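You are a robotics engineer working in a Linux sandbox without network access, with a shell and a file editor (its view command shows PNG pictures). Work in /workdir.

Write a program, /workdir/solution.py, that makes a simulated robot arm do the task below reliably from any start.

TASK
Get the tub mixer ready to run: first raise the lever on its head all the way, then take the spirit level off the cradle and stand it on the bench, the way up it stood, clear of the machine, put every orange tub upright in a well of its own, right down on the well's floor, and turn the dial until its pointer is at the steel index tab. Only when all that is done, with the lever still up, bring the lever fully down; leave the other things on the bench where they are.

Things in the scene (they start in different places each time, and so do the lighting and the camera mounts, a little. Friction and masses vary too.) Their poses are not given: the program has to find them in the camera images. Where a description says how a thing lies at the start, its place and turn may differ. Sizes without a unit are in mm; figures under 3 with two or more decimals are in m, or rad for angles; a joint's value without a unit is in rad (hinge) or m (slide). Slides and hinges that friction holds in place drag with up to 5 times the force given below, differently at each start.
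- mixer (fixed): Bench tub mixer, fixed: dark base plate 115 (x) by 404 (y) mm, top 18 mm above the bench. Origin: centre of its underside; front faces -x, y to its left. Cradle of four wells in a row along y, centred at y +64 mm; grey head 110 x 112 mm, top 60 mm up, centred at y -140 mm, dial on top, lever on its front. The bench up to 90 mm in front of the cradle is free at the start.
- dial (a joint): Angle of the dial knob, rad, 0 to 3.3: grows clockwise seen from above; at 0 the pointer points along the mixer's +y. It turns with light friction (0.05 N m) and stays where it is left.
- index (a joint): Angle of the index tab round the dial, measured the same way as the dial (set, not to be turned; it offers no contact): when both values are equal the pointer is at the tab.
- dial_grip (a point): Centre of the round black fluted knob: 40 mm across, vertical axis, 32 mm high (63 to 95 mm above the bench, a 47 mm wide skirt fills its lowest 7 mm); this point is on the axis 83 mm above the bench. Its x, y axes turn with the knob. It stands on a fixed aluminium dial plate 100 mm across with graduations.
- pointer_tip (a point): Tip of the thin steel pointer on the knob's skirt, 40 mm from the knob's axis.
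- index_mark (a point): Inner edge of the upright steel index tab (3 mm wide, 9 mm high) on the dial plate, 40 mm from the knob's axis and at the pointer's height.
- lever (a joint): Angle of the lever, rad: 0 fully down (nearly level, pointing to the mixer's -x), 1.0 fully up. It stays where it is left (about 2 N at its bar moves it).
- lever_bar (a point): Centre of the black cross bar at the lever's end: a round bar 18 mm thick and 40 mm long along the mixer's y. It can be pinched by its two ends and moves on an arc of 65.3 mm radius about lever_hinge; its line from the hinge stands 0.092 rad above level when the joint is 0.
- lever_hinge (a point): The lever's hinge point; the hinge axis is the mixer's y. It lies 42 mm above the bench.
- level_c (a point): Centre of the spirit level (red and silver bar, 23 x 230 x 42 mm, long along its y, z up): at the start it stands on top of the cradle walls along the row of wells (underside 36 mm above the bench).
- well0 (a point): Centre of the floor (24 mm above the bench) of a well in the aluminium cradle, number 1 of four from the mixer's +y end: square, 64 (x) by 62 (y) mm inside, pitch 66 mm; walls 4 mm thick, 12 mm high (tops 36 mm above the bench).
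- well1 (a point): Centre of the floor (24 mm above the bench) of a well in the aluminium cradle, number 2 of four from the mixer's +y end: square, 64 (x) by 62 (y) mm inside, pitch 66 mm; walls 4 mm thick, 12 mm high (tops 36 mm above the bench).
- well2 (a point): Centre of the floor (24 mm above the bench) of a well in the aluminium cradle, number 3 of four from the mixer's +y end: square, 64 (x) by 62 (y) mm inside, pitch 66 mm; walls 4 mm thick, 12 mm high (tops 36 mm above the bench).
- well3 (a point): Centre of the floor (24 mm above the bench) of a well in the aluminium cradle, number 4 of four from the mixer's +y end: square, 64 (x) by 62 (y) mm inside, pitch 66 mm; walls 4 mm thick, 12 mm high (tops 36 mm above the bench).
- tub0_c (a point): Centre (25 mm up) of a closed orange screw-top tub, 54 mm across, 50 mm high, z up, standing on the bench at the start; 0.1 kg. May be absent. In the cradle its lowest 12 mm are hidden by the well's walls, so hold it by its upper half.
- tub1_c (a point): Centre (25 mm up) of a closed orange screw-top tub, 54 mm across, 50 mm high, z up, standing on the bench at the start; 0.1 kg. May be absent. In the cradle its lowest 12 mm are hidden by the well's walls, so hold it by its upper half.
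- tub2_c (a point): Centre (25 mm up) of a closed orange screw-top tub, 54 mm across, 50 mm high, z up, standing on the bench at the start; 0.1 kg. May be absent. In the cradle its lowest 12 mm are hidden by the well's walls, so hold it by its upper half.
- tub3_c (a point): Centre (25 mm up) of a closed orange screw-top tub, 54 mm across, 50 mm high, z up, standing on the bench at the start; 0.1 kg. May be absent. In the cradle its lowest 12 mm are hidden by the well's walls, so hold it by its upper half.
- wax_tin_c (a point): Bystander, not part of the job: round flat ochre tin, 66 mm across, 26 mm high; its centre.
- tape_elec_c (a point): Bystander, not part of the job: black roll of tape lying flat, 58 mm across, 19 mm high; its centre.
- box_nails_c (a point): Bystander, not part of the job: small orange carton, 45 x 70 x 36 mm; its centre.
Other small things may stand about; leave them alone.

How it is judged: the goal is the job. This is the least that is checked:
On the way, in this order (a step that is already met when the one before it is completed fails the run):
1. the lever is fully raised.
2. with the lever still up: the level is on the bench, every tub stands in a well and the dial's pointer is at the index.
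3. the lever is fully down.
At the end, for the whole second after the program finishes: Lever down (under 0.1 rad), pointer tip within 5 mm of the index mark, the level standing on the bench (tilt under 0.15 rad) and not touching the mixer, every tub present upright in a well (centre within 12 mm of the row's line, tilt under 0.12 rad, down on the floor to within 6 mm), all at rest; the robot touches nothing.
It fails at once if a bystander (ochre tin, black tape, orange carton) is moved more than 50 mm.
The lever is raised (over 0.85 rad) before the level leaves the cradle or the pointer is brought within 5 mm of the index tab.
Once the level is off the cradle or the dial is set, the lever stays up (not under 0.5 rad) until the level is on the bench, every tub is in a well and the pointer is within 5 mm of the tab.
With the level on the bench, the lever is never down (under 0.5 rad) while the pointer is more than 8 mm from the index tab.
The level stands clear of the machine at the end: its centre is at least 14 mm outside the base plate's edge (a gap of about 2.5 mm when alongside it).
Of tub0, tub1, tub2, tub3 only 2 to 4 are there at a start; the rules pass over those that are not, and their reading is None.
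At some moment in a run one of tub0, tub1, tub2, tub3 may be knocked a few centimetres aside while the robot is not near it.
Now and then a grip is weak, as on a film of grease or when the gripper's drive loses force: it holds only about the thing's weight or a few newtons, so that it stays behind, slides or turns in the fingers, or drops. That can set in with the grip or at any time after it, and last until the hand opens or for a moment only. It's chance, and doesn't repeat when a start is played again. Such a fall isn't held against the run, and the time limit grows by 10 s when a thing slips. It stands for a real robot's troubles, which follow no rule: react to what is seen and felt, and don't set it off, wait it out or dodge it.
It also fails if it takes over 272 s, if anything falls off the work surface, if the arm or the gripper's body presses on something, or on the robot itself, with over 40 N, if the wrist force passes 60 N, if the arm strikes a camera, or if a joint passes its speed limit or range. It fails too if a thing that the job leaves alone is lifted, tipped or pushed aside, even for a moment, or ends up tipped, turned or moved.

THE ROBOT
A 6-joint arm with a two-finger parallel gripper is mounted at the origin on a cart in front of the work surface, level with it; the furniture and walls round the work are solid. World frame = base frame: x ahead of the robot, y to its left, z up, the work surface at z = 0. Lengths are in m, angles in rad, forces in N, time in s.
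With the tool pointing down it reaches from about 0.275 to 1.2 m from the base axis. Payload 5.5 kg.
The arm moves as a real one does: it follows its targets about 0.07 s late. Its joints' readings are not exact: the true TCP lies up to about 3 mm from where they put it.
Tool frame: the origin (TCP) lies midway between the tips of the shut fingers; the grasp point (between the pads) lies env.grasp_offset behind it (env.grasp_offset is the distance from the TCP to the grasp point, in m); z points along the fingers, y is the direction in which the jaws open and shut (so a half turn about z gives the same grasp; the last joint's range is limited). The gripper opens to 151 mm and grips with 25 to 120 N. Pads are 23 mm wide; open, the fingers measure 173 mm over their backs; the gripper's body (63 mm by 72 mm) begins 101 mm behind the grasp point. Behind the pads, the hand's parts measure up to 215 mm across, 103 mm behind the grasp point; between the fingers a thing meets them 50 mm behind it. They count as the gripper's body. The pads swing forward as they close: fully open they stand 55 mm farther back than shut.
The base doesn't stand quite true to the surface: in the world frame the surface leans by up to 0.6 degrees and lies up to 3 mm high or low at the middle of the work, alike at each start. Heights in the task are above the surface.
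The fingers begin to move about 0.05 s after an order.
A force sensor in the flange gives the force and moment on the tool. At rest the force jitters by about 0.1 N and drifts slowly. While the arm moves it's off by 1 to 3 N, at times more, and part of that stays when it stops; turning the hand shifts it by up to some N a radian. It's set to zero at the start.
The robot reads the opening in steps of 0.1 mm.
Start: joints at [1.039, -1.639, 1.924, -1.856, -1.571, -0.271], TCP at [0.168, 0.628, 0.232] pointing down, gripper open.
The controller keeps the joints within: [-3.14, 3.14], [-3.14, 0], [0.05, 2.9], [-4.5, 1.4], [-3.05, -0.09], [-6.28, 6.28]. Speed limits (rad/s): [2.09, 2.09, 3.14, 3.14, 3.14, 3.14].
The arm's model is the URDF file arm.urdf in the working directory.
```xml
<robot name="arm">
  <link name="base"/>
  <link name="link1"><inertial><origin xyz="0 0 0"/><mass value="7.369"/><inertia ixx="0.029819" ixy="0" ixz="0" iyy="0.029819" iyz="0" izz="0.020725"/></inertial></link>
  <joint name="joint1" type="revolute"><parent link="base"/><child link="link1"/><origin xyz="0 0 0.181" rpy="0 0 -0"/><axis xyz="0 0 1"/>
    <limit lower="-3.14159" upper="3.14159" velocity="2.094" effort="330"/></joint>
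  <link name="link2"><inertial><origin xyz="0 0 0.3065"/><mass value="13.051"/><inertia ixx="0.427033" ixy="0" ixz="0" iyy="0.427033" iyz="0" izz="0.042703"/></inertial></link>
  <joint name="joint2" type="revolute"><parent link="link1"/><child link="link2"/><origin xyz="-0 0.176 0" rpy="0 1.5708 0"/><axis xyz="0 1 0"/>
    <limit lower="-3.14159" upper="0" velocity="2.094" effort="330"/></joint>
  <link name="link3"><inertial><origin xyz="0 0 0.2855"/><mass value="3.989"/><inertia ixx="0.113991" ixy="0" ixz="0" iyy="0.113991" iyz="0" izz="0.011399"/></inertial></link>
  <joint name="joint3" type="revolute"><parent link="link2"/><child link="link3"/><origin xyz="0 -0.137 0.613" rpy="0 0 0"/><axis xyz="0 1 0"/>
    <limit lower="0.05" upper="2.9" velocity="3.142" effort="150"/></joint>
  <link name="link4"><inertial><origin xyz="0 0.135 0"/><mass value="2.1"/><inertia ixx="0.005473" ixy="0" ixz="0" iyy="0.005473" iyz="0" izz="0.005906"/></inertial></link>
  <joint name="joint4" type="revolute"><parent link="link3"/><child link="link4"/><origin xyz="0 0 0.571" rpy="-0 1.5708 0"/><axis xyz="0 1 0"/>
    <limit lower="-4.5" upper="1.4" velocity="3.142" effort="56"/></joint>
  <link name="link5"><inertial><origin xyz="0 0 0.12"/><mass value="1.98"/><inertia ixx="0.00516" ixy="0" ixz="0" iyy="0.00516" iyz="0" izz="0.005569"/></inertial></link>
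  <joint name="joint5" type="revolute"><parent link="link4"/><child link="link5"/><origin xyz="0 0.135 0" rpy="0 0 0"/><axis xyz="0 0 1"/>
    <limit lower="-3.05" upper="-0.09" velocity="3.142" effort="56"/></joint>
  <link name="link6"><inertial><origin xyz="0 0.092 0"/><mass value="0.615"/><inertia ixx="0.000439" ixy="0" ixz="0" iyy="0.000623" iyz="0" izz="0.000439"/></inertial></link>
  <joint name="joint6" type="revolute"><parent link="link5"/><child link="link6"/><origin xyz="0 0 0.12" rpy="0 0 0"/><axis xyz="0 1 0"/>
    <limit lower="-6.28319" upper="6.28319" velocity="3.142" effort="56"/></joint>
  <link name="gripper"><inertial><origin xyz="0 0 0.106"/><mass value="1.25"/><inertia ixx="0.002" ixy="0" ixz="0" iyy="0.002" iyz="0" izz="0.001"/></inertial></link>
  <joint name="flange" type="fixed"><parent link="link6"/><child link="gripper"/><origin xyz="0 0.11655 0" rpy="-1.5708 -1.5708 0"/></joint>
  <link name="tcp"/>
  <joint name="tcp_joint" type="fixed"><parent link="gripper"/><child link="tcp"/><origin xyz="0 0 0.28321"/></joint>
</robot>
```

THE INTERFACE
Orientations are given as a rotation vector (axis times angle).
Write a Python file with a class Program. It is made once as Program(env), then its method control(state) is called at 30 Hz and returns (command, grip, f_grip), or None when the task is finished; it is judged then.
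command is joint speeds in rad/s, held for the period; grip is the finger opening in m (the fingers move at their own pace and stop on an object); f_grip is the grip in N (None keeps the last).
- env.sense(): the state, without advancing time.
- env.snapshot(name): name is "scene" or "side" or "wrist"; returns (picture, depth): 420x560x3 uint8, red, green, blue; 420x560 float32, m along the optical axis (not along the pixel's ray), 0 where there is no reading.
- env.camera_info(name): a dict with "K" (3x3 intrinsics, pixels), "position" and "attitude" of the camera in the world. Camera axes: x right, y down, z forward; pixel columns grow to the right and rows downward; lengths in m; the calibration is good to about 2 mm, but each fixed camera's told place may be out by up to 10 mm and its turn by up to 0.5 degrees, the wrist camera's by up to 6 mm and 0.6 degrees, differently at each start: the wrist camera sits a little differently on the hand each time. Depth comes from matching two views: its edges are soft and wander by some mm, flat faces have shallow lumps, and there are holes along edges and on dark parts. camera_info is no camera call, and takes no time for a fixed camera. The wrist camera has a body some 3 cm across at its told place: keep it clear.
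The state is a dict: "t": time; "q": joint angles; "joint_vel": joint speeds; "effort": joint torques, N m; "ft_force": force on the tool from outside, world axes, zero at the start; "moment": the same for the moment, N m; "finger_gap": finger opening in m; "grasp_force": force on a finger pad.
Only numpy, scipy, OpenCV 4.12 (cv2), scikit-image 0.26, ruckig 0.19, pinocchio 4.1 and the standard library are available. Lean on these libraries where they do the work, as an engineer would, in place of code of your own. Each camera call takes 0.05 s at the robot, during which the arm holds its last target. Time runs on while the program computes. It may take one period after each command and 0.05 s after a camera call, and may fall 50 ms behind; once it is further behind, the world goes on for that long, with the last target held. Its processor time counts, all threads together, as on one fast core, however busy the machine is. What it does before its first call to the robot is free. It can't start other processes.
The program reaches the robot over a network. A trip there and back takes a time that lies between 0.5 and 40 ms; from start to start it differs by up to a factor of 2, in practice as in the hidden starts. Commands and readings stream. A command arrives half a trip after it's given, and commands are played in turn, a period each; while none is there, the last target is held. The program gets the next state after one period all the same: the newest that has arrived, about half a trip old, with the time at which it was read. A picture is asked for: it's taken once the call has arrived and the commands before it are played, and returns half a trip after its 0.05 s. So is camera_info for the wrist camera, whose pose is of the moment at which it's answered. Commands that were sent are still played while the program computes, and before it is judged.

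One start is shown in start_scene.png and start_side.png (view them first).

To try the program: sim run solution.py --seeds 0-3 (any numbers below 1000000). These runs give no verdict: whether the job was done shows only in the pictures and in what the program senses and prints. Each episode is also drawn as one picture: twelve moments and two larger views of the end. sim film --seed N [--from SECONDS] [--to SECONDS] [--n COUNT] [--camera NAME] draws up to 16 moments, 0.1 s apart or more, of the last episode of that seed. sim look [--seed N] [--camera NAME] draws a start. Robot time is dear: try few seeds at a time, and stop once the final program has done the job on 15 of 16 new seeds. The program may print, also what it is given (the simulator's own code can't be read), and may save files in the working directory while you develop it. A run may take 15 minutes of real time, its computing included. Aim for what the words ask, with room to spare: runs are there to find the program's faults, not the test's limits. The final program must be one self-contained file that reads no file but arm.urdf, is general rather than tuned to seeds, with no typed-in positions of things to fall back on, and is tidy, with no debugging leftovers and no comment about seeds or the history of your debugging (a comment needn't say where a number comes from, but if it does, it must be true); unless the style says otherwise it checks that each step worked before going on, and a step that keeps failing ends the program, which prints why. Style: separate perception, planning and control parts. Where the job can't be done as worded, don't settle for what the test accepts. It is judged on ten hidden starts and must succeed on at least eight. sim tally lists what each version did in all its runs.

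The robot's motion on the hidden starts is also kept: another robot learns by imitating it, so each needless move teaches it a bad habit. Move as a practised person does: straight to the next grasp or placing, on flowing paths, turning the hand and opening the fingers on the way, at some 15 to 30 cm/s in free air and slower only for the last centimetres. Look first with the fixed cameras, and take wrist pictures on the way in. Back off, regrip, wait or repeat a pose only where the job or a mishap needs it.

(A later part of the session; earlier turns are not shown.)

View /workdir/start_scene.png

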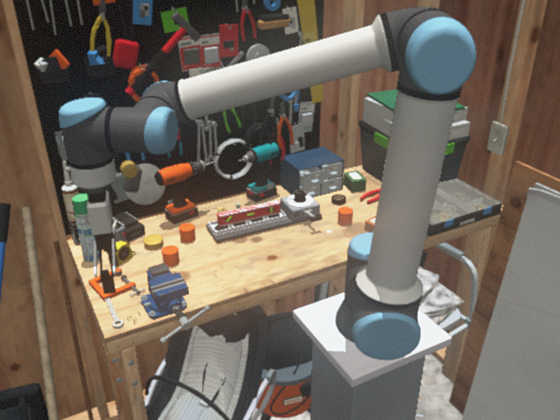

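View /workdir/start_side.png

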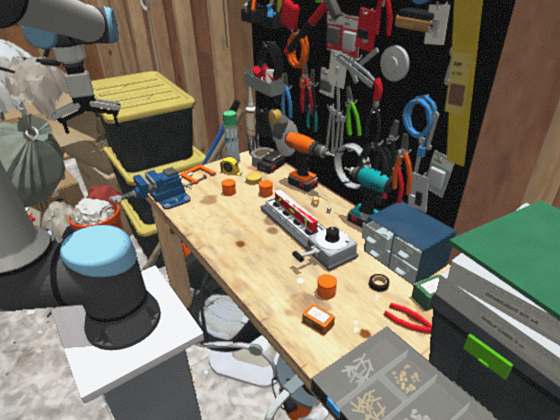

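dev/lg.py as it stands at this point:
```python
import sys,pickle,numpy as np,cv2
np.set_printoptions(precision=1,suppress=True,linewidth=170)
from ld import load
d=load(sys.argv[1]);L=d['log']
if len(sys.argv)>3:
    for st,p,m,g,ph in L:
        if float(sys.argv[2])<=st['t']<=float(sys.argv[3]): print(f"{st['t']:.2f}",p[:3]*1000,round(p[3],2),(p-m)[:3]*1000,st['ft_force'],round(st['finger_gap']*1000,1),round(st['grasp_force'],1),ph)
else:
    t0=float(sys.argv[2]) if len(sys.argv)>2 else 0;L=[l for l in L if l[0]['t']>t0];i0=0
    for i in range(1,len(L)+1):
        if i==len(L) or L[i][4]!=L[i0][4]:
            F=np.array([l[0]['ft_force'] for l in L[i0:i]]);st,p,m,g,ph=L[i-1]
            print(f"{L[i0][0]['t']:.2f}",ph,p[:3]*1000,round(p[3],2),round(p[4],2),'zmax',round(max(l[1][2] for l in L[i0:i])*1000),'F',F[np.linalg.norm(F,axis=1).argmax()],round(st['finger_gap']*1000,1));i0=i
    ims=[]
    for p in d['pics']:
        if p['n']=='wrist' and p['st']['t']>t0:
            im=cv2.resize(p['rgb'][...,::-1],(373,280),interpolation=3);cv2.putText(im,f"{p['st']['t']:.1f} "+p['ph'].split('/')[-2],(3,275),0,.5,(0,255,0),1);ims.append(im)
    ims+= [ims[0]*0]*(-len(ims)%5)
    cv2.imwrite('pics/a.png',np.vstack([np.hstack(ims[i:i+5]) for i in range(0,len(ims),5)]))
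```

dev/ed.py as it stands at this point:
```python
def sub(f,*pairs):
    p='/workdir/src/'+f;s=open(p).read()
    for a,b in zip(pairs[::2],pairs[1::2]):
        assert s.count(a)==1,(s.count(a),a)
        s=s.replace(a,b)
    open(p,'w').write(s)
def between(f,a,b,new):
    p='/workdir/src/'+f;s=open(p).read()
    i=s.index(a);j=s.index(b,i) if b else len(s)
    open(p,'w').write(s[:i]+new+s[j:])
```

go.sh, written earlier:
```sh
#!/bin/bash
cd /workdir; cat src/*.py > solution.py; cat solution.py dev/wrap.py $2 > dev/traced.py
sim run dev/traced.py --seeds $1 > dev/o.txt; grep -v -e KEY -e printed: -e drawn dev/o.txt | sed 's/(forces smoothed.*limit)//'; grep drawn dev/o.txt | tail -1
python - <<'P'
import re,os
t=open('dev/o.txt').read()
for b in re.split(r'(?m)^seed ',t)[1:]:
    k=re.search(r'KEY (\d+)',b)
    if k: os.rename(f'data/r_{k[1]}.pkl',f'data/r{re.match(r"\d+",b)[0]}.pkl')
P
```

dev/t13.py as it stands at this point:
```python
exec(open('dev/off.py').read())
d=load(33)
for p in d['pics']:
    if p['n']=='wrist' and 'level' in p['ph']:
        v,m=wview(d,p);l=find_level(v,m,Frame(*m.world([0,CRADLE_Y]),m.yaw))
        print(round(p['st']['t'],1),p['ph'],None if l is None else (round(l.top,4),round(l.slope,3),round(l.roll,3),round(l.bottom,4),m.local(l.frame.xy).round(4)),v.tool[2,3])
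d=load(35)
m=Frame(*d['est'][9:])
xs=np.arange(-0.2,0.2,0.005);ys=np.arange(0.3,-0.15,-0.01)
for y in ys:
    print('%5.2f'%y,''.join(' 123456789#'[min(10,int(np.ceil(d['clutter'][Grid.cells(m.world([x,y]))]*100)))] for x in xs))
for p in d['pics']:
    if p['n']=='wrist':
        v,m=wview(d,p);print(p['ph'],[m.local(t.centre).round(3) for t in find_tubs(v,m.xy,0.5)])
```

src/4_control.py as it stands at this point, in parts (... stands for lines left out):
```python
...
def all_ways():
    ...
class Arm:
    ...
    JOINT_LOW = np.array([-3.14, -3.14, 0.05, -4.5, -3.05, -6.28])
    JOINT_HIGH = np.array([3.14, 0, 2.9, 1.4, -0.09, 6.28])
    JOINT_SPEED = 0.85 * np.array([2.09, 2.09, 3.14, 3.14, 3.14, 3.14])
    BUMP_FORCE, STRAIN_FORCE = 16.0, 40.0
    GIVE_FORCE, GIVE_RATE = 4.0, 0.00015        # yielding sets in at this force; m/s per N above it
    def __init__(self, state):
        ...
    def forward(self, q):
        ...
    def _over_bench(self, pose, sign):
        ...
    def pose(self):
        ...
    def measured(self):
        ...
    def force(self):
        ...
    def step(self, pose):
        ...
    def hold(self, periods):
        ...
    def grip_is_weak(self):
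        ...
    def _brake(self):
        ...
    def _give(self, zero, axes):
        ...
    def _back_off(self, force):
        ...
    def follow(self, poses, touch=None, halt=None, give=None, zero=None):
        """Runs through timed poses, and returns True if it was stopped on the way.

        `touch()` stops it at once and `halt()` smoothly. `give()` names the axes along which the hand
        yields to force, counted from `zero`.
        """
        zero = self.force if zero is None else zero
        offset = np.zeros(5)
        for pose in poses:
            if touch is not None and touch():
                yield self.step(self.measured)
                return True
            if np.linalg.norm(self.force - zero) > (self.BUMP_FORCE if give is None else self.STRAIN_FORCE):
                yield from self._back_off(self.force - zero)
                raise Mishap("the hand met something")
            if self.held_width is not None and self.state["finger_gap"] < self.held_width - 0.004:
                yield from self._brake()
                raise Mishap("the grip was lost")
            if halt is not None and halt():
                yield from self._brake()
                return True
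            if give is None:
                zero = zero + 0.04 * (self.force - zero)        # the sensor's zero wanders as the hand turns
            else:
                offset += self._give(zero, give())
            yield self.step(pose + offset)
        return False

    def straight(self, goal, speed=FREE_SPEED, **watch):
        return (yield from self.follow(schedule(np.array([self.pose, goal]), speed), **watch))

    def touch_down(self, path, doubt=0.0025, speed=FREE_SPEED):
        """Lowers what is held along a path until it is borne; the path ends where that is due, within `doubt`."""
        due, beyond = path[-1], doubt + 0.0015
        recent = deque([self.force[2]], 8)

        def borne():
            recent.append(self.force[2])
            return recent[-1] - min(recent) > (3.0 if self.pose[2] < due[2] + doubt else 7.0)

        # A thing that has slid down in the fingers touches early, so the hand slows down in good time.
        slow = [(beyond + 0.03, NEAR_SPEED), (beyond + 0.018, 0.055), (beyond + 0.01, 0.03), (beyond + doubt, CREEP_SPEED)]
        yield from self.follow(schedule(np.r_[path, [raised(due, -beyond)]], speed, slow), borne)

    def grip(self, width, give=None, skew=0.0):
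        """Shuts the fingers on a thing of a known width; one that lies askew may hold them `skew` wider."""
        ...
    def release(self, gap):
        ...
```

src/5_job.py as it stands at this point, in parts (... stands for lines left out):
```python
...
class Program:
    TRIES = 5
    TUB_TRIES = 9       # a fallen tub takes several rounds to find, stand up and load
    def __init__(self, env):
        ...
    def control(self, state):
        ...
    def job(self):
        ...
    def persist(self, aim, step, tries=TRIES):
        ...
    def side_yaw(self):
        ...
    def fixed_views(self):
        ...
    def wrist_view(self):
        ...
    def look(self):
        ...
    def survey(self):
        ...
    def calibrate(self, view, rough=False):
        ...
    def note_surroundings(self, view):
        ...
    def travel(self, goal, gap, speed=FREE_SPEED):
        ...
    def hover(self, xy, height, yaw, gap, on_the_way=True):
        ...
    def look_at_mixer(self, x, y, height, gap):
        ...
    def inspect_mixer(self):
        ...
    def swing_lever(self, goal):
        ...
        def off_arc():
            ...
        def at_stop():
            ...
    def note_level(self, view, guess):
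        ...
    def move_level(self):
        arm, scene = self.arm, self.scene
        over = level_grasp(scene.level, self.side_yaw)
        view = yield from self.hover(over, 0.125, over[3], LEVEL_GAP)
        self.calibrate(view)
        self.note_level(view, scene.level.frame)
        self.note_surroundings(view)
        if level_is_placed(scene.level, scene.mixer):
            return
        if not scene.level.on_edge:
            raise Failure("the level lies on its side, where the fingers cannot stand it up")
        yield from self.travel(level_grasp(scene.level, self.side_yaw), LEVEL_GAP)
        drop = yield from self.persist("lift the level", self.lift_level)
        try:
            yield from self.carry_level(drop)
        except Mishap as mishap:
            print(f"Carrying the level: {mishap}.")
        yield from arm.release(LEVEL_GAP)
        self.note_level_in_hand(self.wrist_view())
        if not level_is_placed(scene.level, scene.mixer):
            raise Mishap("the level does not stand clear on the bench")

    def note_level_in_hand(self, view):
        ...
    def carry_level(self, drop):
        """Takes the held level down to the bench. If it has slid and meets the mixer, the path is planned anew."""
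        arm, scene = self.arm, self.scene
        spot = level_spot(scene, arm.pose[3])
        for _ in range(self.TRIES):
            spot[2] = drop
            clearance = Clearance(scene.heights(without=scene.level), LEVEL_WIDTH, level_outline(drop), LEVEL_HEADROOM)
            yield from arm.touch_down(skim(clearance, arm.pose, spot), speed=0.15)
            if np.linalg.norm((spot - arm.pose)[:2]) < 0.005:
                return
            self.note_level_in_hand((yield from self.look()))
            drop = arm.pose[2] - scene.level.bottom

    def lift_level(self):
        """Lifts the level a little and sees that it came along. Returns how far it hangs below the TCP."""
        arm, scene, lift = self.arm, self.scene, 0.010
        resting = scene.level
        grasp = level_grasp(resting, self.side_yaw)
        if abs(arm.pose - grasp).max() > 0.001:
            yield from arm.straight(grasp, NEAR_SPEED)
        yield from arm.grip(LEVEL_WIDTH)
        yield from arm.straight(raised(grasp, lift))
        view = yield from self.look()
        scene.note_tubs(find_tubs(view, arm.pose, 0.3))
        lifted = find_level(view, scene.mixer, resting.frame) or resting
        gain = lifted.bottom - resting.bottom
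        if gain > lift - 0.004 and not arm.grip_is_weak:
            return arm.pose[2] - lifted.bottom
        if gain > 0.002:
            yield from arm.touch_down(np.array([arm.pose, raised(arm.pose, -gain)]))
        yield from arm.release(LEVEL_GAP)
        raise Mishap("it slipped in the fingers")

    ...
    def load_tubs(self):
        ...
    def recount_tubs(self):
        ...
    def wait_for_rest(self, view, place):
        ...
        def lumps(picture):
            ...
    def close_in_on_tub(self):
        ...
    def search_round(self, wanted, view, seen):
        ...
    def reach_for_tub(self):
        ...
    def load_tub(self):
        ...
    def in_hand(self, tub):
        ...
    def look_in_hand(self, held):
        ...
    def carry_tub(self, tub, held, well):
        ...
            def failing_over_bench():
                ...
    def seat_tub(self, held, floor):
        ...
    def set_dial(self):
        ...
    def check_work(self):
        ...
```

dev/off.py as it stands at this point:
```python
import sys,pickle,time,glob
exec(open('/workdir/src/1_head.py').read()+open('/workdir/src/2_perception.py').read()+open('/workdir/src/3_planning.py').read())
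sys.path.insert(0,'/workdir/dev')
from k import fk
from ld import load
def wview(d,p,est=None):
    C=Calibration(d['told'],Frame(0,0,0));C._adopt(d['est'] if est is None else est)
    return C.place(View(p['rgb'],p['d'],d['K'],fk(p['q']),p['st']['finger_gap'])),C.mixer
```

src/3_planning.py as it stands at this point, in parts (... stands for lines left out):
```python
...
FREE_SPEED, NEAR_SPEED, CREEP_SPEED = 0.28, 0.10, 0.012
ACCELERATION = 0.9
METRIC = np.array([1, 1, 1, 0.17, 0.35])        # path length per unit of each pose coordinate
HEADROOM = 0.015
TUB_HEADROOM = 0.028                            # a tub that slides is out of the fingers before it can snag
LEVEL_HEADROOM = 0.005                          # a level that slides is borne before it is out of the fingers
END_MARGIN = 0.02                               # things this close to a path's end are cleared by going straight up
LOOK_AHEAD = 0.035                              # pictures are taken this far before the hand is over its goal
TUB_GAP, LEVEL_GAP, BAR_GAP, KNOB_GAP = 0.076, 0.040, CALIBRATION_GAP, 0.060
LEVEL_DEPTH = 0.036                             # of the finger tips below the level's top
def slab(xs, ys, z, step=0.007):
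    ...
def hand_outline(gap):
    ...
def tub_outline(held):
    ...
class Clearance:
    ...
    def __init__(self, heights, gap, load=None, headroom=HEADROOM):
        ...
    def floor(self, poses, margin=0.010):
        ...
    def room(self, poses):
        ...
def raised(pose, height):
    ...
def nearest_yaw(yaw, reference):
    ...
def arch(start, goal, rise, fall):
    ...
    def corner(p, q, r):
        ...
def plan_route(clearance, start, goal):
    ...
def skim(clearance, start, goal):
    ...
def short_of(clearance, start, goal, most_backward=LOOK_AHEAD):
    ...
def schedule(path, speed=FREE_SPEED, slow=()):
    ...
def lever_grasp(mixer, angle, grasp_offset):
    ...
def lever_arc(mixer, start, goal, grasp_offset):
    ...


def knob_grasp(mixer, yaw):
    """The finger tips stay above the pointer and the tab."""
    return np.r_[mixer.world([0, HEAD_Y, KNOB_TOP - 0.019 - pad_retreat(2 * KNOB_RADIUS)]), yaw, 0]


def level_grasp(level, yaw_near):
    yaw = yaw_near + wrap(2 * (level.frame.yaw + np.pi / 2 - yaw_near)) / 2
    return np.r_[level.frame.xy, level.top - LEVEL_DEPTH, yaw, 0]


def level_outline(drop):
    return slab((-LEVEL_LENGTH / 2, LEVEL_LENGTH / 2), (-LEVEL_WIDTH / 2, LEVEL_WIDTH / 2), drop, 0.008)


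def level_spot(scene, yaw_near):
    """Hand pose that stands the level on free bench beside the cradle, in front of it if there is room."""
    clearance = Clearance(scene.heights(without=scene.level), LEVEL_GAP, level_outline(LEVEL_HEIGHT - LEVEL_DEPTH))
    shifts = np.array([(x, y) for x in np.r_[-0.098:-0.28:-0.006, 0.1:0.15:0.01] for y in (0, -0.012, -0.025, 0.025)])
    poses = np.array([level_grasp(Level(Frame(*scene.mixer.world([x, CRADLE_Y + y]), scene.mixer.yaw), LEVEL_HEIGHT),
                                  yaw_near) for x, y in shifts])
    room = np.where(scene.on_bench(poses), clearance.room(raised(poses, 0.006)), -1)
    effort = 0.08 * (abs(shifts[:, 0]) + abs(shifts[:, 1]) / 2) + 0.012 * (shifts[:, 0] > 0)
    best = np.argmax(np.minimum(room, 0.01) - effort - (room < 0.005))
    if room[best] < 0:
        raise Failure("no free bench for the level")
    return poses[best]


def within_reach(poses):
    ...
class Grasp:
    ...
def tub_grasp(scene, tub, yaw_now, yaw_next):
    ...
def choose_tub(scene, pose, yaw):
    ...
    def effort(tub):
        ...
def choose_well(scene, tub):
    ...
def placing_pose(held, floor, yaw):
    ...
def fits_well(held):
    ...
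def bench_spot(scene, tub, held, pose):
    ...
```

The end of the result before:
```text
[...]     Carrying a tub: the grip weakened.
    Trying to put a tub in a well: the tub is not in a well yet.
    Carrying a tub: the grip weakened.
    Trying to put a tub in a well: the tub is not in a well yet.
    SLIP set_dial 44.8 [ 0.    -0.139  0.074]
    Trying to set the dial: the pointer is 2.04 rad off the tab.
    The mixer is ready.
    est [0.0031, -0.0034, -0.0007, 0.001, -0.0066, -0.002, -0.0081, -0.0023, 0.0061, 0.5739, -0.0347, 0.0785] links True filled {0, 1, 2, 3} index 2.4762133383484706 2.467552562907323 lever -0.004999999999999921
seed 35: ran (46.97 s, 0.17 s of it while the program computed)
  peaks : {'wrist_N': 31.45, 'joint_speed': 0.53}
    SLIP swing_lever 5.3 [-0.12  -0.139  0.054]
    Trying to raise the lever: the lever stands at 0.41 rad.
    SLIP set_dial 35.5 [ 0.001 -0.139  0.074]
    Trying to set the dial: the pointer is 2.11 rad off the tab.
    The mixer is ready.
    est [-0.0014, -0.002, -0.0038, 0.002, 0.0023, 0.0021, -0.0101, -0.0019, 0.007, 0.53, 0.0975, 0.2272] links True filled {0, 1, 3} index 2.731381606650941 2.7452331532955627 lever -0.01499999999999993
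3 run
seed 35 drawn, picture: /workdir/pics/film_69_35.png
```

```bash
cd /workdir; cat > dev/slip2.py <<'E'

_P2=Program
class Program(_P2):
    """Forces one loss of grip while the level is carried, and ends after the level."""
    w=None
    def control(s,st):
        r=super().control(st)
        if r is None: return r
        if s.w is None:
            s.rng=np.random.default_rng(int(s.key)+3);s.w=s.rng.uniform(0.01,0.085);s.on=None;s.did=False;s.len=s.rng.choice([2,3,1000,1000])
        ph=s.log[-1][4]
        if ph.startswith('load'): print('level',s.scene.mixer.local(s.scene.level.frame.xy).round(3),s.scene.level.top);return None
        if s.arm.held_width is None: s.on=None
        p=s.scene.mixer.local(s.arm.measured[:3])
        if 'carry_level' in ph and not s.did and abs(p[0])>s.w:
            s.did=True;s.on=0.0245;print('SLIP',round(st['t'],1),p.round(3),s.len)
        if s.on and s.len>0:
            s.len-=1;return r[0],s.on,r[2]
        return r
E
dev/go.sh 33-40 dev/slip2.py | grep -v est
```

```text
seed 33: ran (14.18 s, 0.11 s of it while the program computed)
  peaks : {'wrist_N': 17.63, 'joint_speed': 0.4}
    SLIP 10.9 [-0.048  0.063  0.047] 1000
    level [-0.103  0.065] 0.041970463301529155
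seed 34: ran (13.92 s, 0.21 s of it while the program computed)
  peaks : {'wrist_N': 31.43, 'joint_speed': 0.4}
    SLIP 11.2 [-0.062  0.068  0.042] 3
    level [-0.104  0.066] 0.041874077701851115
seed 35: stopped at 12.72 s: the force at the wrist passed 60 N (12.72 s, 0.2 s of it while the program computed)
  peaks : {'wrist_N': 70.53, 'joint_speed': 0.41}
    SLIP 10.7 [-0.068  0.056  0.06 ] 3
    Carrying the level: the grip was lost.
    Trying to stand the level on the bench: the level does not stand clear on the bench.
seed 36: ran (13.8 s, 0.21 s of it while the program computed)
  peaks : {'wrist_N': 15.71, 'joint_speed': 0.4}
    SLIP 10.9 [-0.064  0.057  0.04 ] 1000
    level [-0.096  0.055] 0.04226106779791924
seed 37: ran (13.82 s, 0.25 s of it while the program computed)
  peaks : {'wrist_N': 43.5, 'joint_speed': 0.4}
    SLIP 11.1 [-0.068  0.064  0.037] 2
    level [-0.104  0.066] 0.0414050884714485
seed 38: ran (16.21 s, 0.17 s of it while the program computed)
  peaks : {'wrist_N': 52.03, 'joint_speed': 0.41}
    Trying to lift the level: it slipped in the fingers.
    Trying to lift the level: it slipped in the fingers.
    SLIP 12.7 [-0.019  0.055  0.05 ] 2
    Carrying the level: the hand met something.
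    Trying to stand the level on the bench: the level does not stand clear on the bench.
    Trying to stand the level on the bench: the level is out of sight.
    Trying to stand the level on the bench: the level is out of sight.
    Trying to stand the level on the bench: the level is out of sight.
    Trying to stand the level on the bench: the level is out of sight.
    Stopped: could not stand the level on the bench in 5 tries.
seed 39: ran (15.03 s, 0.13 s of it while the program computed)
  peaks : {'wrist_N': 34.74, 'joint_speed': 0.39}
    Trying to lift the level: it slipped in the fingers.
    SLIP 12.5 [-0.084  0.066  0.025] 2
    level [-0.103  0.066] 0.04251593965524068
seed 40: ran (14.08 s, 0.17 s of it while the program computed)
  peaks : {'wrist_N': 22.38, 'joint_speed': 0.39}
    SLIP 11.0 [-0.016  0.074  0.05 ] 3
    level [-0.104  0.067] 0.04195801916211083
8 run
seed 40 drawn, picture: /workdir/pics/film_77_40.png
```

```bash
cd /workdir; cat > dev/t13.py <<'E'
exec(open('dev/off.py').read())
for s in map(int,sys.argv[1:]):
  d=load(s);print(s)
  for p in d['pics']:
    if p['n']=='wrist' and 'level' in p['ph']:
        v,m=wview(d,p);l=find_level(v,m,Frame(*v.tool[:2,3],m.yaw))
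        print(round(p['st']['t'],1),p['ph'],None if l is None else (np.round([l.top,l.slope,l.roll,l.bottom],4),m.local(l.frame.xy).round(4)),v.tool[2,3].round(4))
E
python dev/t13.py 38 39 35; python dev/lg.py 35 10.1 12.8 | cut -c1-130; python dev/lg.py 38 12.4 13.9| cut -c1-130;python dev/lg.py 37 11 11.6| cut -c1-130; python dev/lg.py 38 9 >/dev/null
```

View /workdir/pics/a.png

```text
38
8.4 move_level/hover/look/wrist_view (array([ 0.0785, -0.0018,  0.    ,  0.0365]), array([0.007 , 0.0521])) 0.1258
10.0 move_level/lift_level/look/wrist_view (array([ 0.0791, -0.0016,  0.0041,  0.0371]), array([0.0082, 0.0539])) 0.0532
11.1 move_level/lift_level/look/wrist_view (array([ 0.0791, -0.001 ,  0.006 ,  0.0371]), array([0.0081, 0.054 ])) 0.0532
12.3 move_level/lift_level/look/wrist_view (array([ 0.0889, -0.0011,  0.003 ,  0.0469]), array([0.008, 0.054])) 0.0532
12.9 move_level/carry_level/look/wrist_view (array([ 0.0784, -0.0014,  0.0111,  0.0364]), array([-0.0412,  0.059 ])) 0.0491
13.4 move_level/wrist_view (array([ 0.0775, -0.0019,  0.1241,  0.0355]), array([-0.0416,  0.0585])) 0.0459
14.2 move_level/hover/look/wrist_view None 0.1262
14.5 move_level/hover/look/wrist_view None 0.1261
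14.7 move_level/hover/look/wrist_view None 0.1261
14.9 move_level/hover/look/wrist_view None 0.1262
39
8.9 move_level/hover/look/wrist_view (array([ 0.0786, -0.0008,  0.0009,  0.0366]), array([0.0023, 0.0729])) 0.1237
10.5 move_level/lift_level/look/wrist_view (array([ 0.0793, -0.0012,  0.005 ,  0.0373]), array([0.0034, 0.0751])) 0.0514
11.7 move_level/lift_level/look/wrist_view (array([ 0.0891, -0.0013,  0.0003,  0.0471]), array([0.003 , 0.0749])) 0.0514
12.8 move_level/carry_level/look/wrist_view (array([ 0.0421, -0.0006,  0.0093,  0.0001]), array([-0.0939,  0.0669])) 0.0167
13.7 move_level/wrist_view (array([ 0.0425, -0.0006, -0.001 ,  0.0005]), array([-0.1035,  0.0656])) 0.0171
35
8.5 move_level/hover/look/wrist_view (array([ 0.0781, -0.0031, -0.0019,  0.0361]), array([-0.0023,  0.0512])) 0.1267
10.1 move_level/lift_level/look/wrist_view (array([ 0.088 , -0.0022,  0.006 ,  0.046 ]), array([-0.0015,  0.0524])) 0.0534
11.3 move_level/wrist_view (array([ 0.033 , -0.021 ,  0.6046, -0.0103]), array([-0.0729,  0.0639])) 0.064
12.0 move_level/hover/look/wrist_view (array([ 0.0349, -0.008 ,  0.5546, -0.0071]), array([-0.0716,  0.0629])) 0.1275
10.12 [514.2 146.4  52. ] 1.84 [-1.5 -0.3  0.4] [ 0.7  0.7 -3.3] 22.2 25.9 move_level/carry_level/touch_down/follow
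10.15 [512.2 146.1  52.3] 1.84 [-3.2 -0.5  0.6] [ 1.6  0.7 -3.1] 22.2 25.9 move_level/carry_level/touch_down/follow
10.18 [509.4 145.6  52.6] 1.84 [-5.3 -0.9  0.9] [ 2.1  0.6 -3.1] 22.2 25.9 move_level/carry_level/touch_down/follow
10.22 [505.6 145.   53.1] 1.84 [-7.9 -1.3  1.2] [ 2.7  0.6 -3. ] 22.2 25.9 move_level/carry_level/touch_down/follow
10.25 [501.2 144.3  53.6] 1.84 [-10.3  -1.6   1.5] [ 3.1  0.5 -3.1] 22.2 25.9 move_level/carry_level/touch_down/follow
10.28 [496.5 143.5  54.2] 1.83 [-12.   -1.9   1.8] [ 2.3  0.2 -3.4] 22.2 25.9 move_level/carry_level/touch_down/follow
10.32 [491.6 142.7  54.8] 1.83 [-13.2  -2.1   1.9] [ 2.1  0.2 -2.1] 22.2 25.9 move_level/carry_level/touch_down/follow
10.35 [486.7 142.   55.4] 1.83 [-13.8  -2.2   1.9] [ 1.9 -0.5 -2.4] 22.2 25.9 move_level/carry_level/touch_down/follow
10.38 [481.8 141.2  56. ] 1.83 [-14.   -2.3   2. ] [ 1.5  0.5 -2.7] 22.2 25.9 move_level/carry_level/touch_down/follow
10.42 [476.9 140.4  56.6] 1.83 [-14.   -2.3   2. ] [ 0.4  0.  -2.8] 22.2 25.9 move_level/carry_level/touch_down/follow
10.45 [472.  139.6  57.3] 1.83 [-14.   -2.3   2. ] [-0.1  0.5 -2.5] 22.2 25.9 move_level/carry_level/touch_down/follow
10.48 [467.1 138.8  57.9] 1.83 [-14.   -2.3   2. ] [ 1.   0.6 -2.4] 22.2 25.9 move_level/carry_level/touch_down/follow
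10.52 [462.2 138.   58.5] 1.83 [-14.   -2.3   2. ] [ 0.9  0.6 -3.2] 22.2 25.9 move_level/carry_level/touch_down/follow
10.55 [457.3 137.2  59.1] 1.83 [-14.   -2.3   2. ] [ 0.1  0.6 -2.9] 22.2 25.9 move_level/carry_level/touch_down/follow
10.58 [452.4 136.4  59.7] 1.82 [-14.   -2.3   2. ] [ 0.2  0.2 -3.4] 22.2 25.9 move_level/carry_level/touch_down/follow
10.62 [447.5 135.7  60.3] 1.82 [-13.9  -2.3   1.9] [ 0.5  0.2 -3.5] 22.2 25.9 move_level/carry_level/touch_down/follow
10.65 [442.6 134.9  60.7] 1.82 [-14.   -2.3   1.8] [ 1.3  0.7 -3.3] 22.2 25.9 move_level/carry_level/touch_down/follow
10.68 [437.7 134.1  61. ] 1.82 [-14.   -2.3   1.4] [ 0.4  0.2 -3. ] 22.2 25.9 move_level/carry_level/touch_down/follow
10.72 [432.7 133.3  61.1] 1.82 [-14.   -2.3   1. ] [ 0.8  0.9 -2.3] 22.2 25.9 move_level/carry_level/touch_down/follow
10.75 [427.8 132.5  61.1] 1.82 [-14.1  -2.3   0.6] [ 0.4  0.5 -0.6] 23.6 0.0 move_level/carry_level/touch_down/follow
10.78 [422.9 131.7  61.1] 1.82 [-14.2  -2.3   0.2] [0.7 0.4 0.2] 24.4 0.0 move_level/carry_level/touch_down/follow
10.82 [417.9 130.9  61.1] 1.82 [-14.3  -2.3   0. ] [ 0.4 -0.1  1. ] 24.5 0.0 move_level/carry_level/touch_down/follow
10.85 [413.  130.1  61.1] 1.82 [-14.4  -2.3  -0.1] [ 1.  -0.   0.3] 23.0 0.0 move_level/carry_level/touch_down/follow
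10.88 [409.  129.5  61.1] 1.82 [-13.4  -2.1  -0. ] [ 0.6  0.6 -0.9] 18.1 0.0 move_level/carry_level/touch_down/follow/_brake
10.92 [406.1 129.   61.2] 1.81 [-11.4  -1.8   0. ] [0.5 0.2 0.4] 13.8 0.0 move_level/carry_level/touch_down/follow/_brake
10.95 [404.1 128.7  61.2] 1.81 [-8.8 -1.4  0.1] [ 0.3  1.  -1.1] 13.1 0.0 move_level/carry_level/touch_down/follow/_brake
10.98 [403.1 128.5  61.2] 1.81 [-5.9 -1.   0.1] [-0.2 -0.   0.2] 13.0 0.0 move_level/carry_level/touch_down/follow/_brake
11.02 [403.1 128.5  61.2] 1.81 [-3.1 -0.5  0. ] [-0.3  0.3 -0.3] 13.0 0.0 move_level/release
11.05 [403.1 128.5  61.2] 1.81 [-1.1 -0.3  0.1] [-0.2 -0.2  0.2] 13.0 0.0 move_level/release
11.08 [403.1 128.5  61.2] 1.81 [-0.2 -0.1  0.1] [0.3 0.1 0.2] 14.5 0.0 move_level/release
11.12 [403.1 128.5  61.2] 1.81 [ 0.1 -0.   0. ] [1.  0.5 0.4] 19.4 0.0 move_level/release
11.15 [403.1 128.5  61.2] 1.81 [ 0.1 -0.  -0. ] [1.4 0.5 0.5] 24.6 0.0 move_level/release
11.18 [403.1 128.5  61.2] 1.81 [ 0.1  0.  -0. ] [ 1.6 -0.   0.4] 30.0 0.0 move_level/release
11.22 [403.2 128.6  61.4] 1.81 [0.1 0.  0.2] [1.7 0.4 0.6] 35.3 0.0 move_level/hover/travel/follow
11.30 [403.4 128.6  61.9] 1.81 [0.3 0.1 0.7] [1.5 0.6 0.3] 40.0 0.0 move_level/hover/travel/follow
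11.33 [403.8 128.8  63. ] 1.81 [0.7 0.2 1.6] [1.3 0.4 0.1] 40.0 0.0 move_level/hover/travel/follow
11.37 [404.5 129.   64.8] 1.81 [1.4 0.4 3.3] [ 1.1  0.3 -0.1] 40.0 0.0 move_level/hover/travel/follow
11.40 [405.6 129.4  67.5] 1.81 [2.2 0.7 5.4] [ 1.2  0.6 -0.4] 40.0 0.0 move_level/hover/travel/follow
11.43 [407.  129.9  71.2] 1.81 [3.3 1.  7.9] [ 0.4 -0.2 -1.1] 40.0 0.0 move_level/hover/travel/follow
11.47 [408.8 130.5  75.8] 1.82 [ 4.4  1.3 10.7] [ 0.5 -0.1 -1.9] 40.0 0.0 move_level/hover/travel/follow
11.50 [410.9 131.2  81.3] 1.82 [ 5.5  1.7 13.5] [ 0.4 -0.4 -2.2] 40.0 0.0 move_level/hover/travel/follow
11.53 [413.4 132.1  87.7] 1.82 [ 6.6  2.1 16.1] [ 0.2 -0.7 -2.6] 40.0 0.0 move_level/hover/travel/follow
11.57 [416.  133.   94.4] 1.82 [ 7.4  2.3 18.2] [-1.  -0.4 -2.2] 40.0 0.0 move_level/hover/travel/follow
11.60 [418.6 133.9 101.1] 1.82 [ 7.8  2.5 19.3] [-0.6 -0.7 -2. ] 40.0 0.0 move_level/hover/travel/follow
11.63 [420.9 134.7 107.1] 1.82 [ 7.7  2.5 19.1] [ 0.3 -0.2 -1. ] 40.0 0.0 move_level/hover/travel/follow
11.67 [423.  135.4 112.3] 1.82 [ 7.   2.3 17.6] [ 1.  -0.1 -0. ] 40.0 0.0 move_level/hover/travel/follow
11.70 [424.6 135.9 116.6] 1.82 [ 6.   2.  15.3] [-0.2  0.2  1. ] 40.0 0.0 move_level/hover/travel/follow
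11.73 [425.9 136.4 119.8] 1.82 [ 4.7  1.7 12.5] [-0.2  0.5  0.8] 40.0 0.0 move_level/hover/travel/follow
11.77 [426.8 136.7 122.2] 1.82 [3.5 1.4 9.6] [0.2 0.6 0.9] 40.0 0.0 move_level/hover/travel/follow
11.80 [427.4 136.9 123.7] 1.82 [2.3 1.  6.8] [1.5 0.7 1.4] 40.0 0.0 move_level/hover/travel/follow
11.83 [427.7 137.  124.5] 1.82 [1.3 0.7 4.3] [1.1 0.7 1.1] 40.0 0.0 move_level/hover/travel/follow
11.87 [427.8 137.  124.9] 1.82 [0.6 0.4 2.4] [1.5 1.  1.2] 40.0 0.0 move_level/hover/travel/follow
11.90 [427.9 137.1 125. ] 1.82 [0.1 0.2 1.1] [0.8 0.7 1. ] 40.0 0.0 move_level/hover/travel/follow
11.93 [427.9 137.1 125. ] 1.82 [-0.2  0.1  0.2] [1.1 0.5 0.6] 40.0 0.0 move_level/hover/look/hold
11.97 [427.9 137.1 124.9] 1.82 [-0.2  0.1 -0.4] [0.9 0.4 0.1] 40.0 0.0 move_level/travel/follow
12.06 [428.  137.1 124.4] 1.82 [ 0.1  0.1 -0.8] [ 0.7  0.  -0.2] 40.0 0.0 move_level/travel/follow
12.09 [428.3 137.2 123.3] 1.82 [ 0.3  0.1 -1.8] [0.6 0.4 0.3] 40.0 0.0 move_level/travel/follow
12.12 [428.8 137.3 121.4] 1.82 [ 0.8  0.3 -3.4] [0.4 0.4 0.5] 40.0 0.0 move_level/travel/follow
12.16 [429.5 137.6 118.6] 1.82 [ 1.3  0.4 -5.5] [0.3 0.1 0.5] 40.0 0.0 move_level/travel/follow
12.19 [430.5 137.8 114.8] 1.82 [ 1.8  0.6 -8.2] [-0.1  0.   1.1] 40.0 0.0 move_level/travel/follow
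12.22 [431.7 138.2 109.9] 1.82 [  2.4   0.8 -11.1] [-0.2 -0.   1.8] 40.0 0.0 move_level/travel/follow
12.26 [433.2 138.7 104.1] 1.82 [  3.1   1.1 -14.1] [-0.7 -0.   1.6] 40.0 0.0 move_level/travel/follow
12.29 [434.9 139.2  97.4] 1.82 [  3.7   1.3 -17. ] [-0.2  0.6  1.9] 40.0 0.0 move_level/travel/follow
12.32 [436.8 139.7  89.7] 1.81 [  4.4   1.5 -19.7] [-0.1  0.2  1.3] 40.0 0.0 move_level/travel/follow
12.36 [438.9 140.4  81.4] 1.81 [  4.9   1.7 -22.2] [0.3 0.4 1.5] 40.0 0.0 move_level/travel/follow
12.39 [441.  141.   72.5] 1.81 [  5.3   1.8 -24.3] [ 0.8 -0.3  1.5] 40.0 0.0 move_level/travel/follow
12.43 [443.  141.6  63.5] 1.81 [  5.4   1.8 -25.7] [0.3 0.2 1.3] 40.0 0.0 move_level/travel/follow
12.46 [444.5 142.   54.5] 1.81 [  4.8   1.6 -26.3] [-0.2  0.1  0.6] 40.0 0.0 move_level/travel/follow
12.49 [445.4 142.3  45.8] 1.81 [  3.8   1.3 -26.1] [1.2 0.3 0.7] 40.0 0.0 move_level/travel/follow
12.53 [445.9 142.4  37.8] 1.81 [  2.5   0.9 -25.2] [2.3 0.2 0.5] 40.0 0.0 move_level/travel/follow
12.56 [445.9 142.4  30.6] 1.81 [  1.2   0.5 -23.4] [ 2.5 -0.4 -0.5] 40.0 0.0 move_level/travel/follow
12.59 [445.9 142.4  24.4] 1.81 [  0.4   0.2 -21. ] [ 2.   0.1 -1.8] 40.0 0.0 move_level/travel/follow
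12.62 [445.9 142.4  19.1] 1.81 [  0.2   0.1 -18.2] [ 1.5 -0.3 -0.8] 40.0 0.0 move_level/travel/follow
12.66 [445.9 142.4  14.8] 1.81 [  0.2   0.  -15.4] [-1.2 -0.1  5.3] 40.0 3.7 move_level/travel/follow
12.69 [445.9 142.4  11. ] 1.81 [  0.2  -0.  -13. ] [ 0.8  0.2 -1.3] 40.0 0.0 move_level/travel/follow
12.43 [599.8 127.8  51.8] 1.63 [-5.5  0.3 -0.4] [ 2.   0.7 -3.1] 22.2 26.3 move_level/carry_level/touch_down/follow
12.46 [595.9 127.9  51.4] 1.63 [-8.1  0.4 -0.7] [ 2.2 -0.1 -2.6] 22.2 26.3 move_level/carry_level/touch_down/follow
12.49 [591.5 128.1  51. ] 1.63 [-10.5   0.5  -0.9] [ 2.2 -0.3 -2.5] 22.2 26.3 move_level/carry_level/touch_down/follow
12.53 [586.6 128.3  50.5] 1.63 [-12.4   0.6  -1. ] [ 2.  -0.4 -2.4] 22.2 26.3 move_level/carry_level/touch_down/follow
12.56 [581.7 128.5  50. ] 1.63 [-13.6   0.7  -1.2] [ 2.6 -0.8 -2.9] 22.2 26.3 move_level/carry_level/touch_down/follow
12.59 [576.7 128.8  49.5] 1.63 [-14.2   0.7  -1.2] [ 1.6  0.1 -2.1] 22.2 26.3 move_level/carry_level/touch_down/follow
12.62 [571.7 129.   49.1] 1.63 [-14.3   0.7  -1.2] [ 0.7  0.2 -3.1] 22.2 26.3 move_level/carry_level/touch_down/follow
12.66 [566.8 129.2  48.6] 1.64 [-14.3   0.6  -1.2] [ 1.3  0.1 -3.3] 22.2 26.3 move_level/carry_level/touch_down/follow
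12.69 [561.8 129.4  48.1] 1.64 [-14.3   0.6  -1.2] [ 0.6 -0.3 -3.3] 22.2 26.3 move_level/carry_level/touch_down/follow
12.72 [556.8 129.6  47.6] 1.64 [-14.2   0.6  -1.2] [ 0.2  0.  -0.4] 23.6 0.0 move_level/carry_level/touch_down/follow
12.76 [551.9 129.8  46.8] 1.64 [-14.2   0.6  -1.5] [ 1.  -0.6 -0.2] 24.4 0.0 move_level/carry_level/touch_down/follow
12.79 [547.3 130.   45.5] 1.64 [-14.1   0.6  -2.5] [ 4.9 -0.1  2.8] 23.1 2.4 move_level/carry_level/touch_down/follow
12.82 [557.1 129.6  47.9] 1.64 [0. 0. 0.] [ 4.2 -0.8 15. ] 22.1 28.8 move_level/carry_level/touch_down/follow
12.86 [557.1 129.6  47.9] 1.64 [ 3.6 -0.1  0.2] [-3.  -2.6 23.6] 22.1 29.3 move_level/carry_level/look/hold
12.89 [557.1 129.6  48.1] 1.64 [ 3.5 -0.2  0.2] [-9.7  1.3 17.9] 22.1 29.0 move_level/carry_level/touch_down/follow
12.97 [557.5 129.5  47.3] 1.64 [ 0.5 -0.1 -0.9] [0.2 0.  0.8] 22.0 26.5 move_level/carry_level/touch_down/follow/_back_off
13.01 [558.  129.5  46.5] 1.64 [ 0.8 -0.1 -1.7] [-0.9  0.   1.6] 22.0 26.6 move_level/carry_level/touch_down/follow/_back_off
13.04 [558.5 129.4  45.6] 1.64 [ 1.  -0.1 -2.4] [-4.8  0.6 15.6] 22.1 28.5 move_level/carry_level/touch_down/follow/_back_off
13.07 [559.  129.3  44.8] 1.64 [ 0.7 -0.2 -3.1] [-7.5  1.4 29.6] 22.1 30.6 move_level/carry_level/touch_down/follow/_back_off
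13.11 [559.  129.3  44.8] 1.64 [-0.4 -0.1 -3. ] [-10.4   2.5  43.2] 22.1 32.5 move_level/carry_level/touch_down/follow/_back_off/h
13.14 [559.  129.3  44.8] 1.64 [-1.6 -0.  -2.9] [-12.3   2.6  54.4] 22.1 34.1 move_level/carry_level/touch_down/follow/_back_off/h
13.18 [559.  129.3  44.8] 1.64 [-2.5  0.  -2.9] [-11.3   2.4  53. ] 22.1 33.9 move_level/carry_level/touch_down/follow/_back_off/h
13.21 [559.  129.3  44.8] 1.64 [-2.9  0.1 -3. ] [-11.7   2.6  51.7] 22.1 33.8 move_level/carry_level/touch_down/follow/_back_off/h
13.24 [559.  129.3  44.8] 1.64 [-2.9  0.1 -3. ] [-12.2   2.6  51. ] 22.1 33.6 move_level/release
13.28 [559.  129.3  44.8] 1.64 [-2.9  0.1 -3. ] [-11.8   2.4  50.1] 22.1 33.5 move_level/release
13.31 [559.  129.3  44.8] 1.64 [-2.9  0.1 -2.9] [3.3 0.1 5.4] 23.6 0.0 move_level/release
13.34 [559.  129.3  44.8] 1.64 [-1.7  0.1 -1.7] [-0.4  0.7 -0.4] 28.4 0.0 move_level/release
13.38 [559.  129.3  45. ] 1.64 [-0.7  0.  -0.5] [ 0.1  0.3 -0.6] 33.8 0.0 move_level/hover/travel/follow
13.47 [559.  129.3  45.5] 1.64 [ 0.1 -0.   0.7] [-0.9  0.3  0.5] 40.0 0.5 move_level/hover/travel/follow
13.50 [559.  129.3  46.7] 1.64 [ 0.1 -0.   1.8] [-0.4  0.6 -0.3] 40.0 0.3 move_level/hover/travel/follow
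13.53 [559.  129.3  48.7] 1.64 [ 0.2 -0.   3.6] [ 0.2  0.5 -0.7] 40.0 0.2 move_level/hover/travel/follow
13.57 [559.  129.3  51.5] 1.64 [ 0.3 -0.   5.8] [ 0.3  0.3 -1.2] 40.0 0.2 move_level/hover/travel/follow
13.60 [559.  129.3  55.5] 1.64 [ 0.4 -0.   8.6] [-0.4  0.2 -1.9] 40.0 0.2 move_level/hover/travel/follow
13.63 [559.  129.3  60.5] 1.64 [ 0.5 -0.  11.6] [-0.4  0.2 -2.5] 40.0 0.2 move_level/hover/travel/follow
13.67 [559.  129.3  66.5] 1.64 [ 0.5 -0.  14.7] [ 0.6 -0.1 -2.7] 40.0 0.2 move_level/hover/travel/follow
13.70 [559.  129.3  73.5] 1.64 [ 0.6 -0.  17.7] [ 0.9  0.1 -2.4] 40.0 0.2 move_level/hover/travel/follow
13.73 [558.9 129.4  81.2] 1.64 [ 0.6 -0.  20.4] [ 0.7 -0.2 -2.7] 40.0 0.2 move_level/hover/travel/follow
13.77 [558.9 129.4  89.2] 1.64 [ 0.5  0.1 22.3] [ 0.4  0.5 -2.5] 40.0 0.2 move_level/hover/travel/follow
13.80 [558.8 129.5  96.9] 1.64 [ 0.4  0.1 23. ] [ 1.1  0.1 -1.7] 40.0 0.0 move_level/hover/travel/follow
13.83 [558.7 129.6 103.8] 1.64 [ 0.2  0.2 22.2] [-0.5 -0.7 -0.6] 40.0 0.0 move_level/hover/travel/follow
13.87 [558.5 129.8 109.7] 1.64 [-0.1  0.3 20.2] [-0.3 -0.3 -0.6] 40.0 0.0 move_level/hover/travel/follow
13.90 [558.4 129.9 114.6] 1.64 [-0.4  0.3 17.5] [-0.3  0.4 -0.2] 40.0 0.0 move_level/hover/travel/follow
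11.02 [450.  -28.   34.8] 1.66 [-11.9  -1.1  -8. ] [ 0.1 -1.3 -2.5] 22.2 25.9 move_level/carry_level/touch_down/follow
11.05 [446.  -28.4  31.9] 1.66 [-11.7  -1.1  -8.3] [ 0.7 -0.9 -2.7] 22.2 25.9 move_level/carry_level/touch_down/follow
11.08 [442.2 -28.7  29.1] 1.66 [-11.4  -1.1  -8.3] [ 0.5 -0.8 -2.6] 22.2 25.9 move_level/carry_level/touch_down/follow
11.12 [438.7 -29.1  26.5] 1.66 [-10.7  -1.   -7.9] [ 0.2 -0.6 -2.1] 22.2 25.9 move_level/carry_level/touch_down/follow
11.15 [435.6 -29.3  24.2] 1.67 [-9.9 -1.  -7.3] [ 0.1 -0.8  0.3] 23.6 0.0 move_level/carry_level/touch_down/follow
11.18 [432.8 -29.6  22.1] 1.67 [-9.  -0.9 -6.7] [-0.8 -0.4  0.2] 24.4 0.0 move_level/carry_level/touch_down/follow
11.22 [430.3 -29.8  20.3] 1.67 [-8.1 -0.8 -6. ] [-3.2 -0.7  2.1] 23.0 1.4 move_level/carry_level/touch_down/follow
11.25 [435.6 -29.3  24.2] 1.67 [0. 0. 0.] [ 2.4  9.9 45.1] 21.4 35.6 move_level/carry_level/touch_down/follow
11.28 [435.6 -29.3  24.2] 1.67 [0.3 0.8 0.2] [-0.2  9.  58.6] 21.4 36.9 move_level/carry_level/look/hold
11.32 [435.6 -29.3  24.4] 1.67 [-0.1  0.8 -0. ] [-0.3  0.2 11.7] 21.4 30.8 move_level/carry_level/touch_down/follow
11.40 [435.6 -29.3  24.9] 1.67 [-0.3  0.3  0.4] [ 0.4 -1.7  2.4] 21.4 29.7 move_level/carry_level/touch_down/follow
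11.43 [435.6 -29.3  26.1] 1.67 [-0.3  0.2  1.4] [ 0.9 -1.6 -0.5] 21.4 29.3 move_level/carry_level/touch_down/follow
11.47 [435.1 -29.4  27.5] 1.67 [-0.6  0.   2.8] [ 0.3 -1.2 -3.2] 21.4 29.0 move_level/carry_level/touch_down/follow
11.50 [433.9 -29.5  28.7] 1.67 [-1.5 -0.2  3.6] [ 0.2 -0.9 -3.8] 21.4 29.0 move_level/carry_level/touch_down/follow
11.53 [432.2 -29.7  29.7] 1.67 [-2.9 -0.4  3.6] [ 0.9 -1.  -3.5] 21.4 29.0 move_level/carry_level/touch_down/follow
11.57 [430.  -29.9  30. ] 1.67 [-4.4 -0.5  2.7] [ 0.9 -1.2 -2.7] 21.4 29.0 move_level/carry_level/touch_down/follow
11.60 [427.8 -30.1  30. ] 1.67 [-5.5 -0.6  1.5] [ 1.1 -1.  -1.7] 21.4 29.0 move_level/carry_level/touch_down/follow
```

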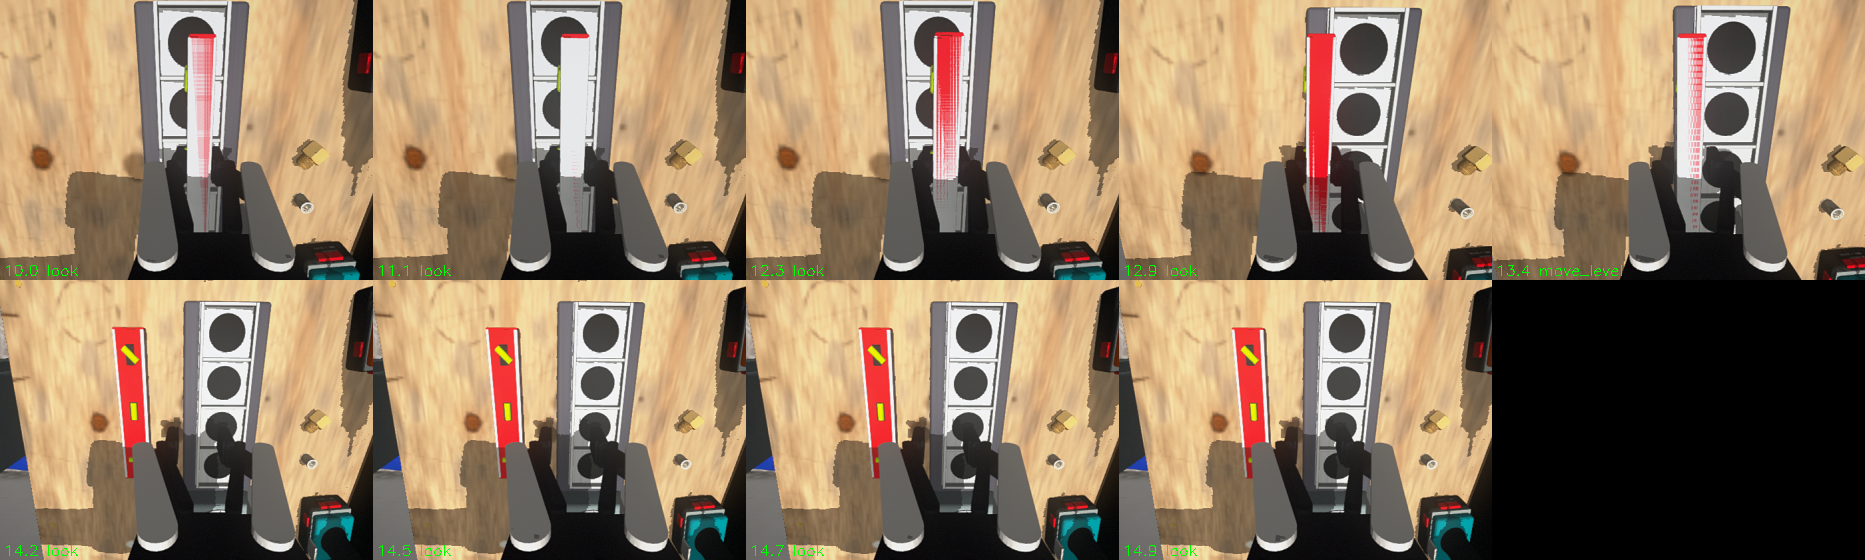

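```bash
cd /workdir/dev; python - <<'E'
from ed import *
sub('4_control.py','''            if np.linalg.norm(self.force - zero) > (self.BUMP_FORCE if give is None else self.STRAIN_FORCE):
                yield from self._back_off(self.force - zero)
''','''            change, growing = np.linalg.norm(self.force - zero), np.linalg.norm(self.force) > np.linalg.norm(zero)
            if growing and change > (self.BUMP_FORCE if give is None else self.STRAIN_FORCE):
                yield from self._back_off(self.force)
''')
between('4_control.py','    def touch_down(','        due, beyond','''    def touch_down(self, path, doubt=0.0025, wary=0.018):
        """Lowers what is held along a path until it is borne; the path ends where that is due, within `doubt`.

        A thing that has slid down in the fingers touches early, so the hand is slow over the last `wary` of the way.
        """
''')
between('4_control.py','        # A thing that has slid down in the fingers touches early, so the hand slows','    def grip(','''        slow = [(beyond + wary + 0.012, NEAR_SPEED), (beyond + wary, 0.055), (beyond + 0.01, 0.03),
                (beyond + doubt, CREEP_SPEED)]
        yield from self.follow(schedule(np.r_[path, [raised(due, -beyond)]], slow=slow), borne)

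''')
sub('5_job.py','spot), speed=0.15)','spot), wary=0.055)')
sub('5_job.py','''        if not scene.level.on_edge:
            raise Failure("the level lies on its side, where the fingers cannot stand it up")
        yield from self.travel(level_grasp(scene.level, self.side_yaw), LEVEL_GAP)
        drop = yield from self.persist("lift the level", self.lift_level)
''','''        if not scene.level.on_edge or abs(scene.level.roll) > 0.25:
            raise Failure("the level has fallen over, and the fingers cannot stand it up")
        grasp = level_grasp(scene, self.side_yaw)
        yield from self.travel(grasp, LEVEL_GAP)
        drop = yield from self.persist("lift the level", lambda: self.lift_level(grasp))
''')
sub('5_job.py','over = level_grasp(scene.level, self.side_yaw)','over = level_hold(scene.level, self.side_yaw)')
sub('5_job.py','def lift_level(self):','def lift_level(self, grasp):')
sub('5_job.py','''        grasp = level_grasp(resting, self.side_yaw)
''','')
sub('3_planning.py','def level_grasp(level, yaw_near):','def level_hold(level, yaw_near):')
sub('3_planning.py','def level_outline(','''def level_grasp(scene, yaw_near):
    """As deep a hold of the level as what stands beside it allows."""
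    pose = level_hold(scene.level, yaw_near)
    floor = Clearance(scene.heights(without=scene.level), LEVEL_GAP).floor(pose, 0.005)[0]
    return raised(pose, max(floor + 0.005 - pose[2], 0))


def level_outline(''')
sub('3_planning.py','''    poses = np.array([level_grasp(Level(Frame(*scene.mixer.world([x, CRADLE_Y + y]), scene.mixer.yaw), LEVEL_HEIGHT),
                                  yaw_near) for x, y in shifts])
''','''    places = scene.mixer.world(shifts + [0, CRADLE_Y])
    poses = np.array([level_hold(Level(Frame(*xy, scene.mixer.yaw), LEVEL_HEIGHT), yaw_near) for xy in places])
''')
E
cd ..; dev/go.sh 34,37,38,41,42,43 dev/slip2.py | grep -v est
```

```text
seed 34: ran (14.29 s, 0.17 s of it while the program computed)
  peaks : {'wrist_N': 28.41, 'joint_speed': 0.4}
    SLIP 11.2 [-0.063  0.068  0.041] 3
    level [-0.104  0.066] 0.041920406991182796
seed 37: ran (13.73 s, 0.1 s of it while the program computed)
  peaks : {'wrist_N': 17.79, 'joint_speed': 0.4}
    SLIP 11.0 [-0.065  0.064  0.039] 2
    level [-0.103  0.065] 0.041386147500489655
seed 38: ran (13.63 s, 0.15 s of it while the program computed)
  peaks : {'wrist_N': 13.59, 'joint_speed': 0.41}
    SLIP 10.3 [-0.023  0.055  0.05 ] 2
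    level [-0.103  0.067] 0.04233663522981996
seed 41: ran (18.43 s, 0.14 s of it while the program computed)
  peaks : {'wrist_N': 19.2, 'joint_speed': 0.4}
    SLIP 10.6 [-0.023  0.062  0.049] 1000
    Trying to stand the level on the bench: the level is out of sight.
    level [-0.103  0.065] 0.04128657062500057
seed 42: ran (14.02 s, 0.1 s of it while the program computed)
  peaks : {'wrist_N': 14.97, 'joint_speed': 0.4}
    SLIP 11.1 [-0.078  0.068  0.031] 1000
    level [-0.103  0.068] 0.04138445732848574
seed 43: ran (18.17 s, 0.17 s of it while the program computed)
  peaks : {'wrist_N': 17.05, 'joint_speed': 0.4}
    SLIP 10.3 [-0.02   0.058  0.05 ] 1000
    Trying to stand the level on the bench: the level does not stand clear on the bench.
    level [-0.104  0.065] 0.04153385498968903
6 run
seed 43 drawn, picture: /workdir/pics/film_83_43.png
```

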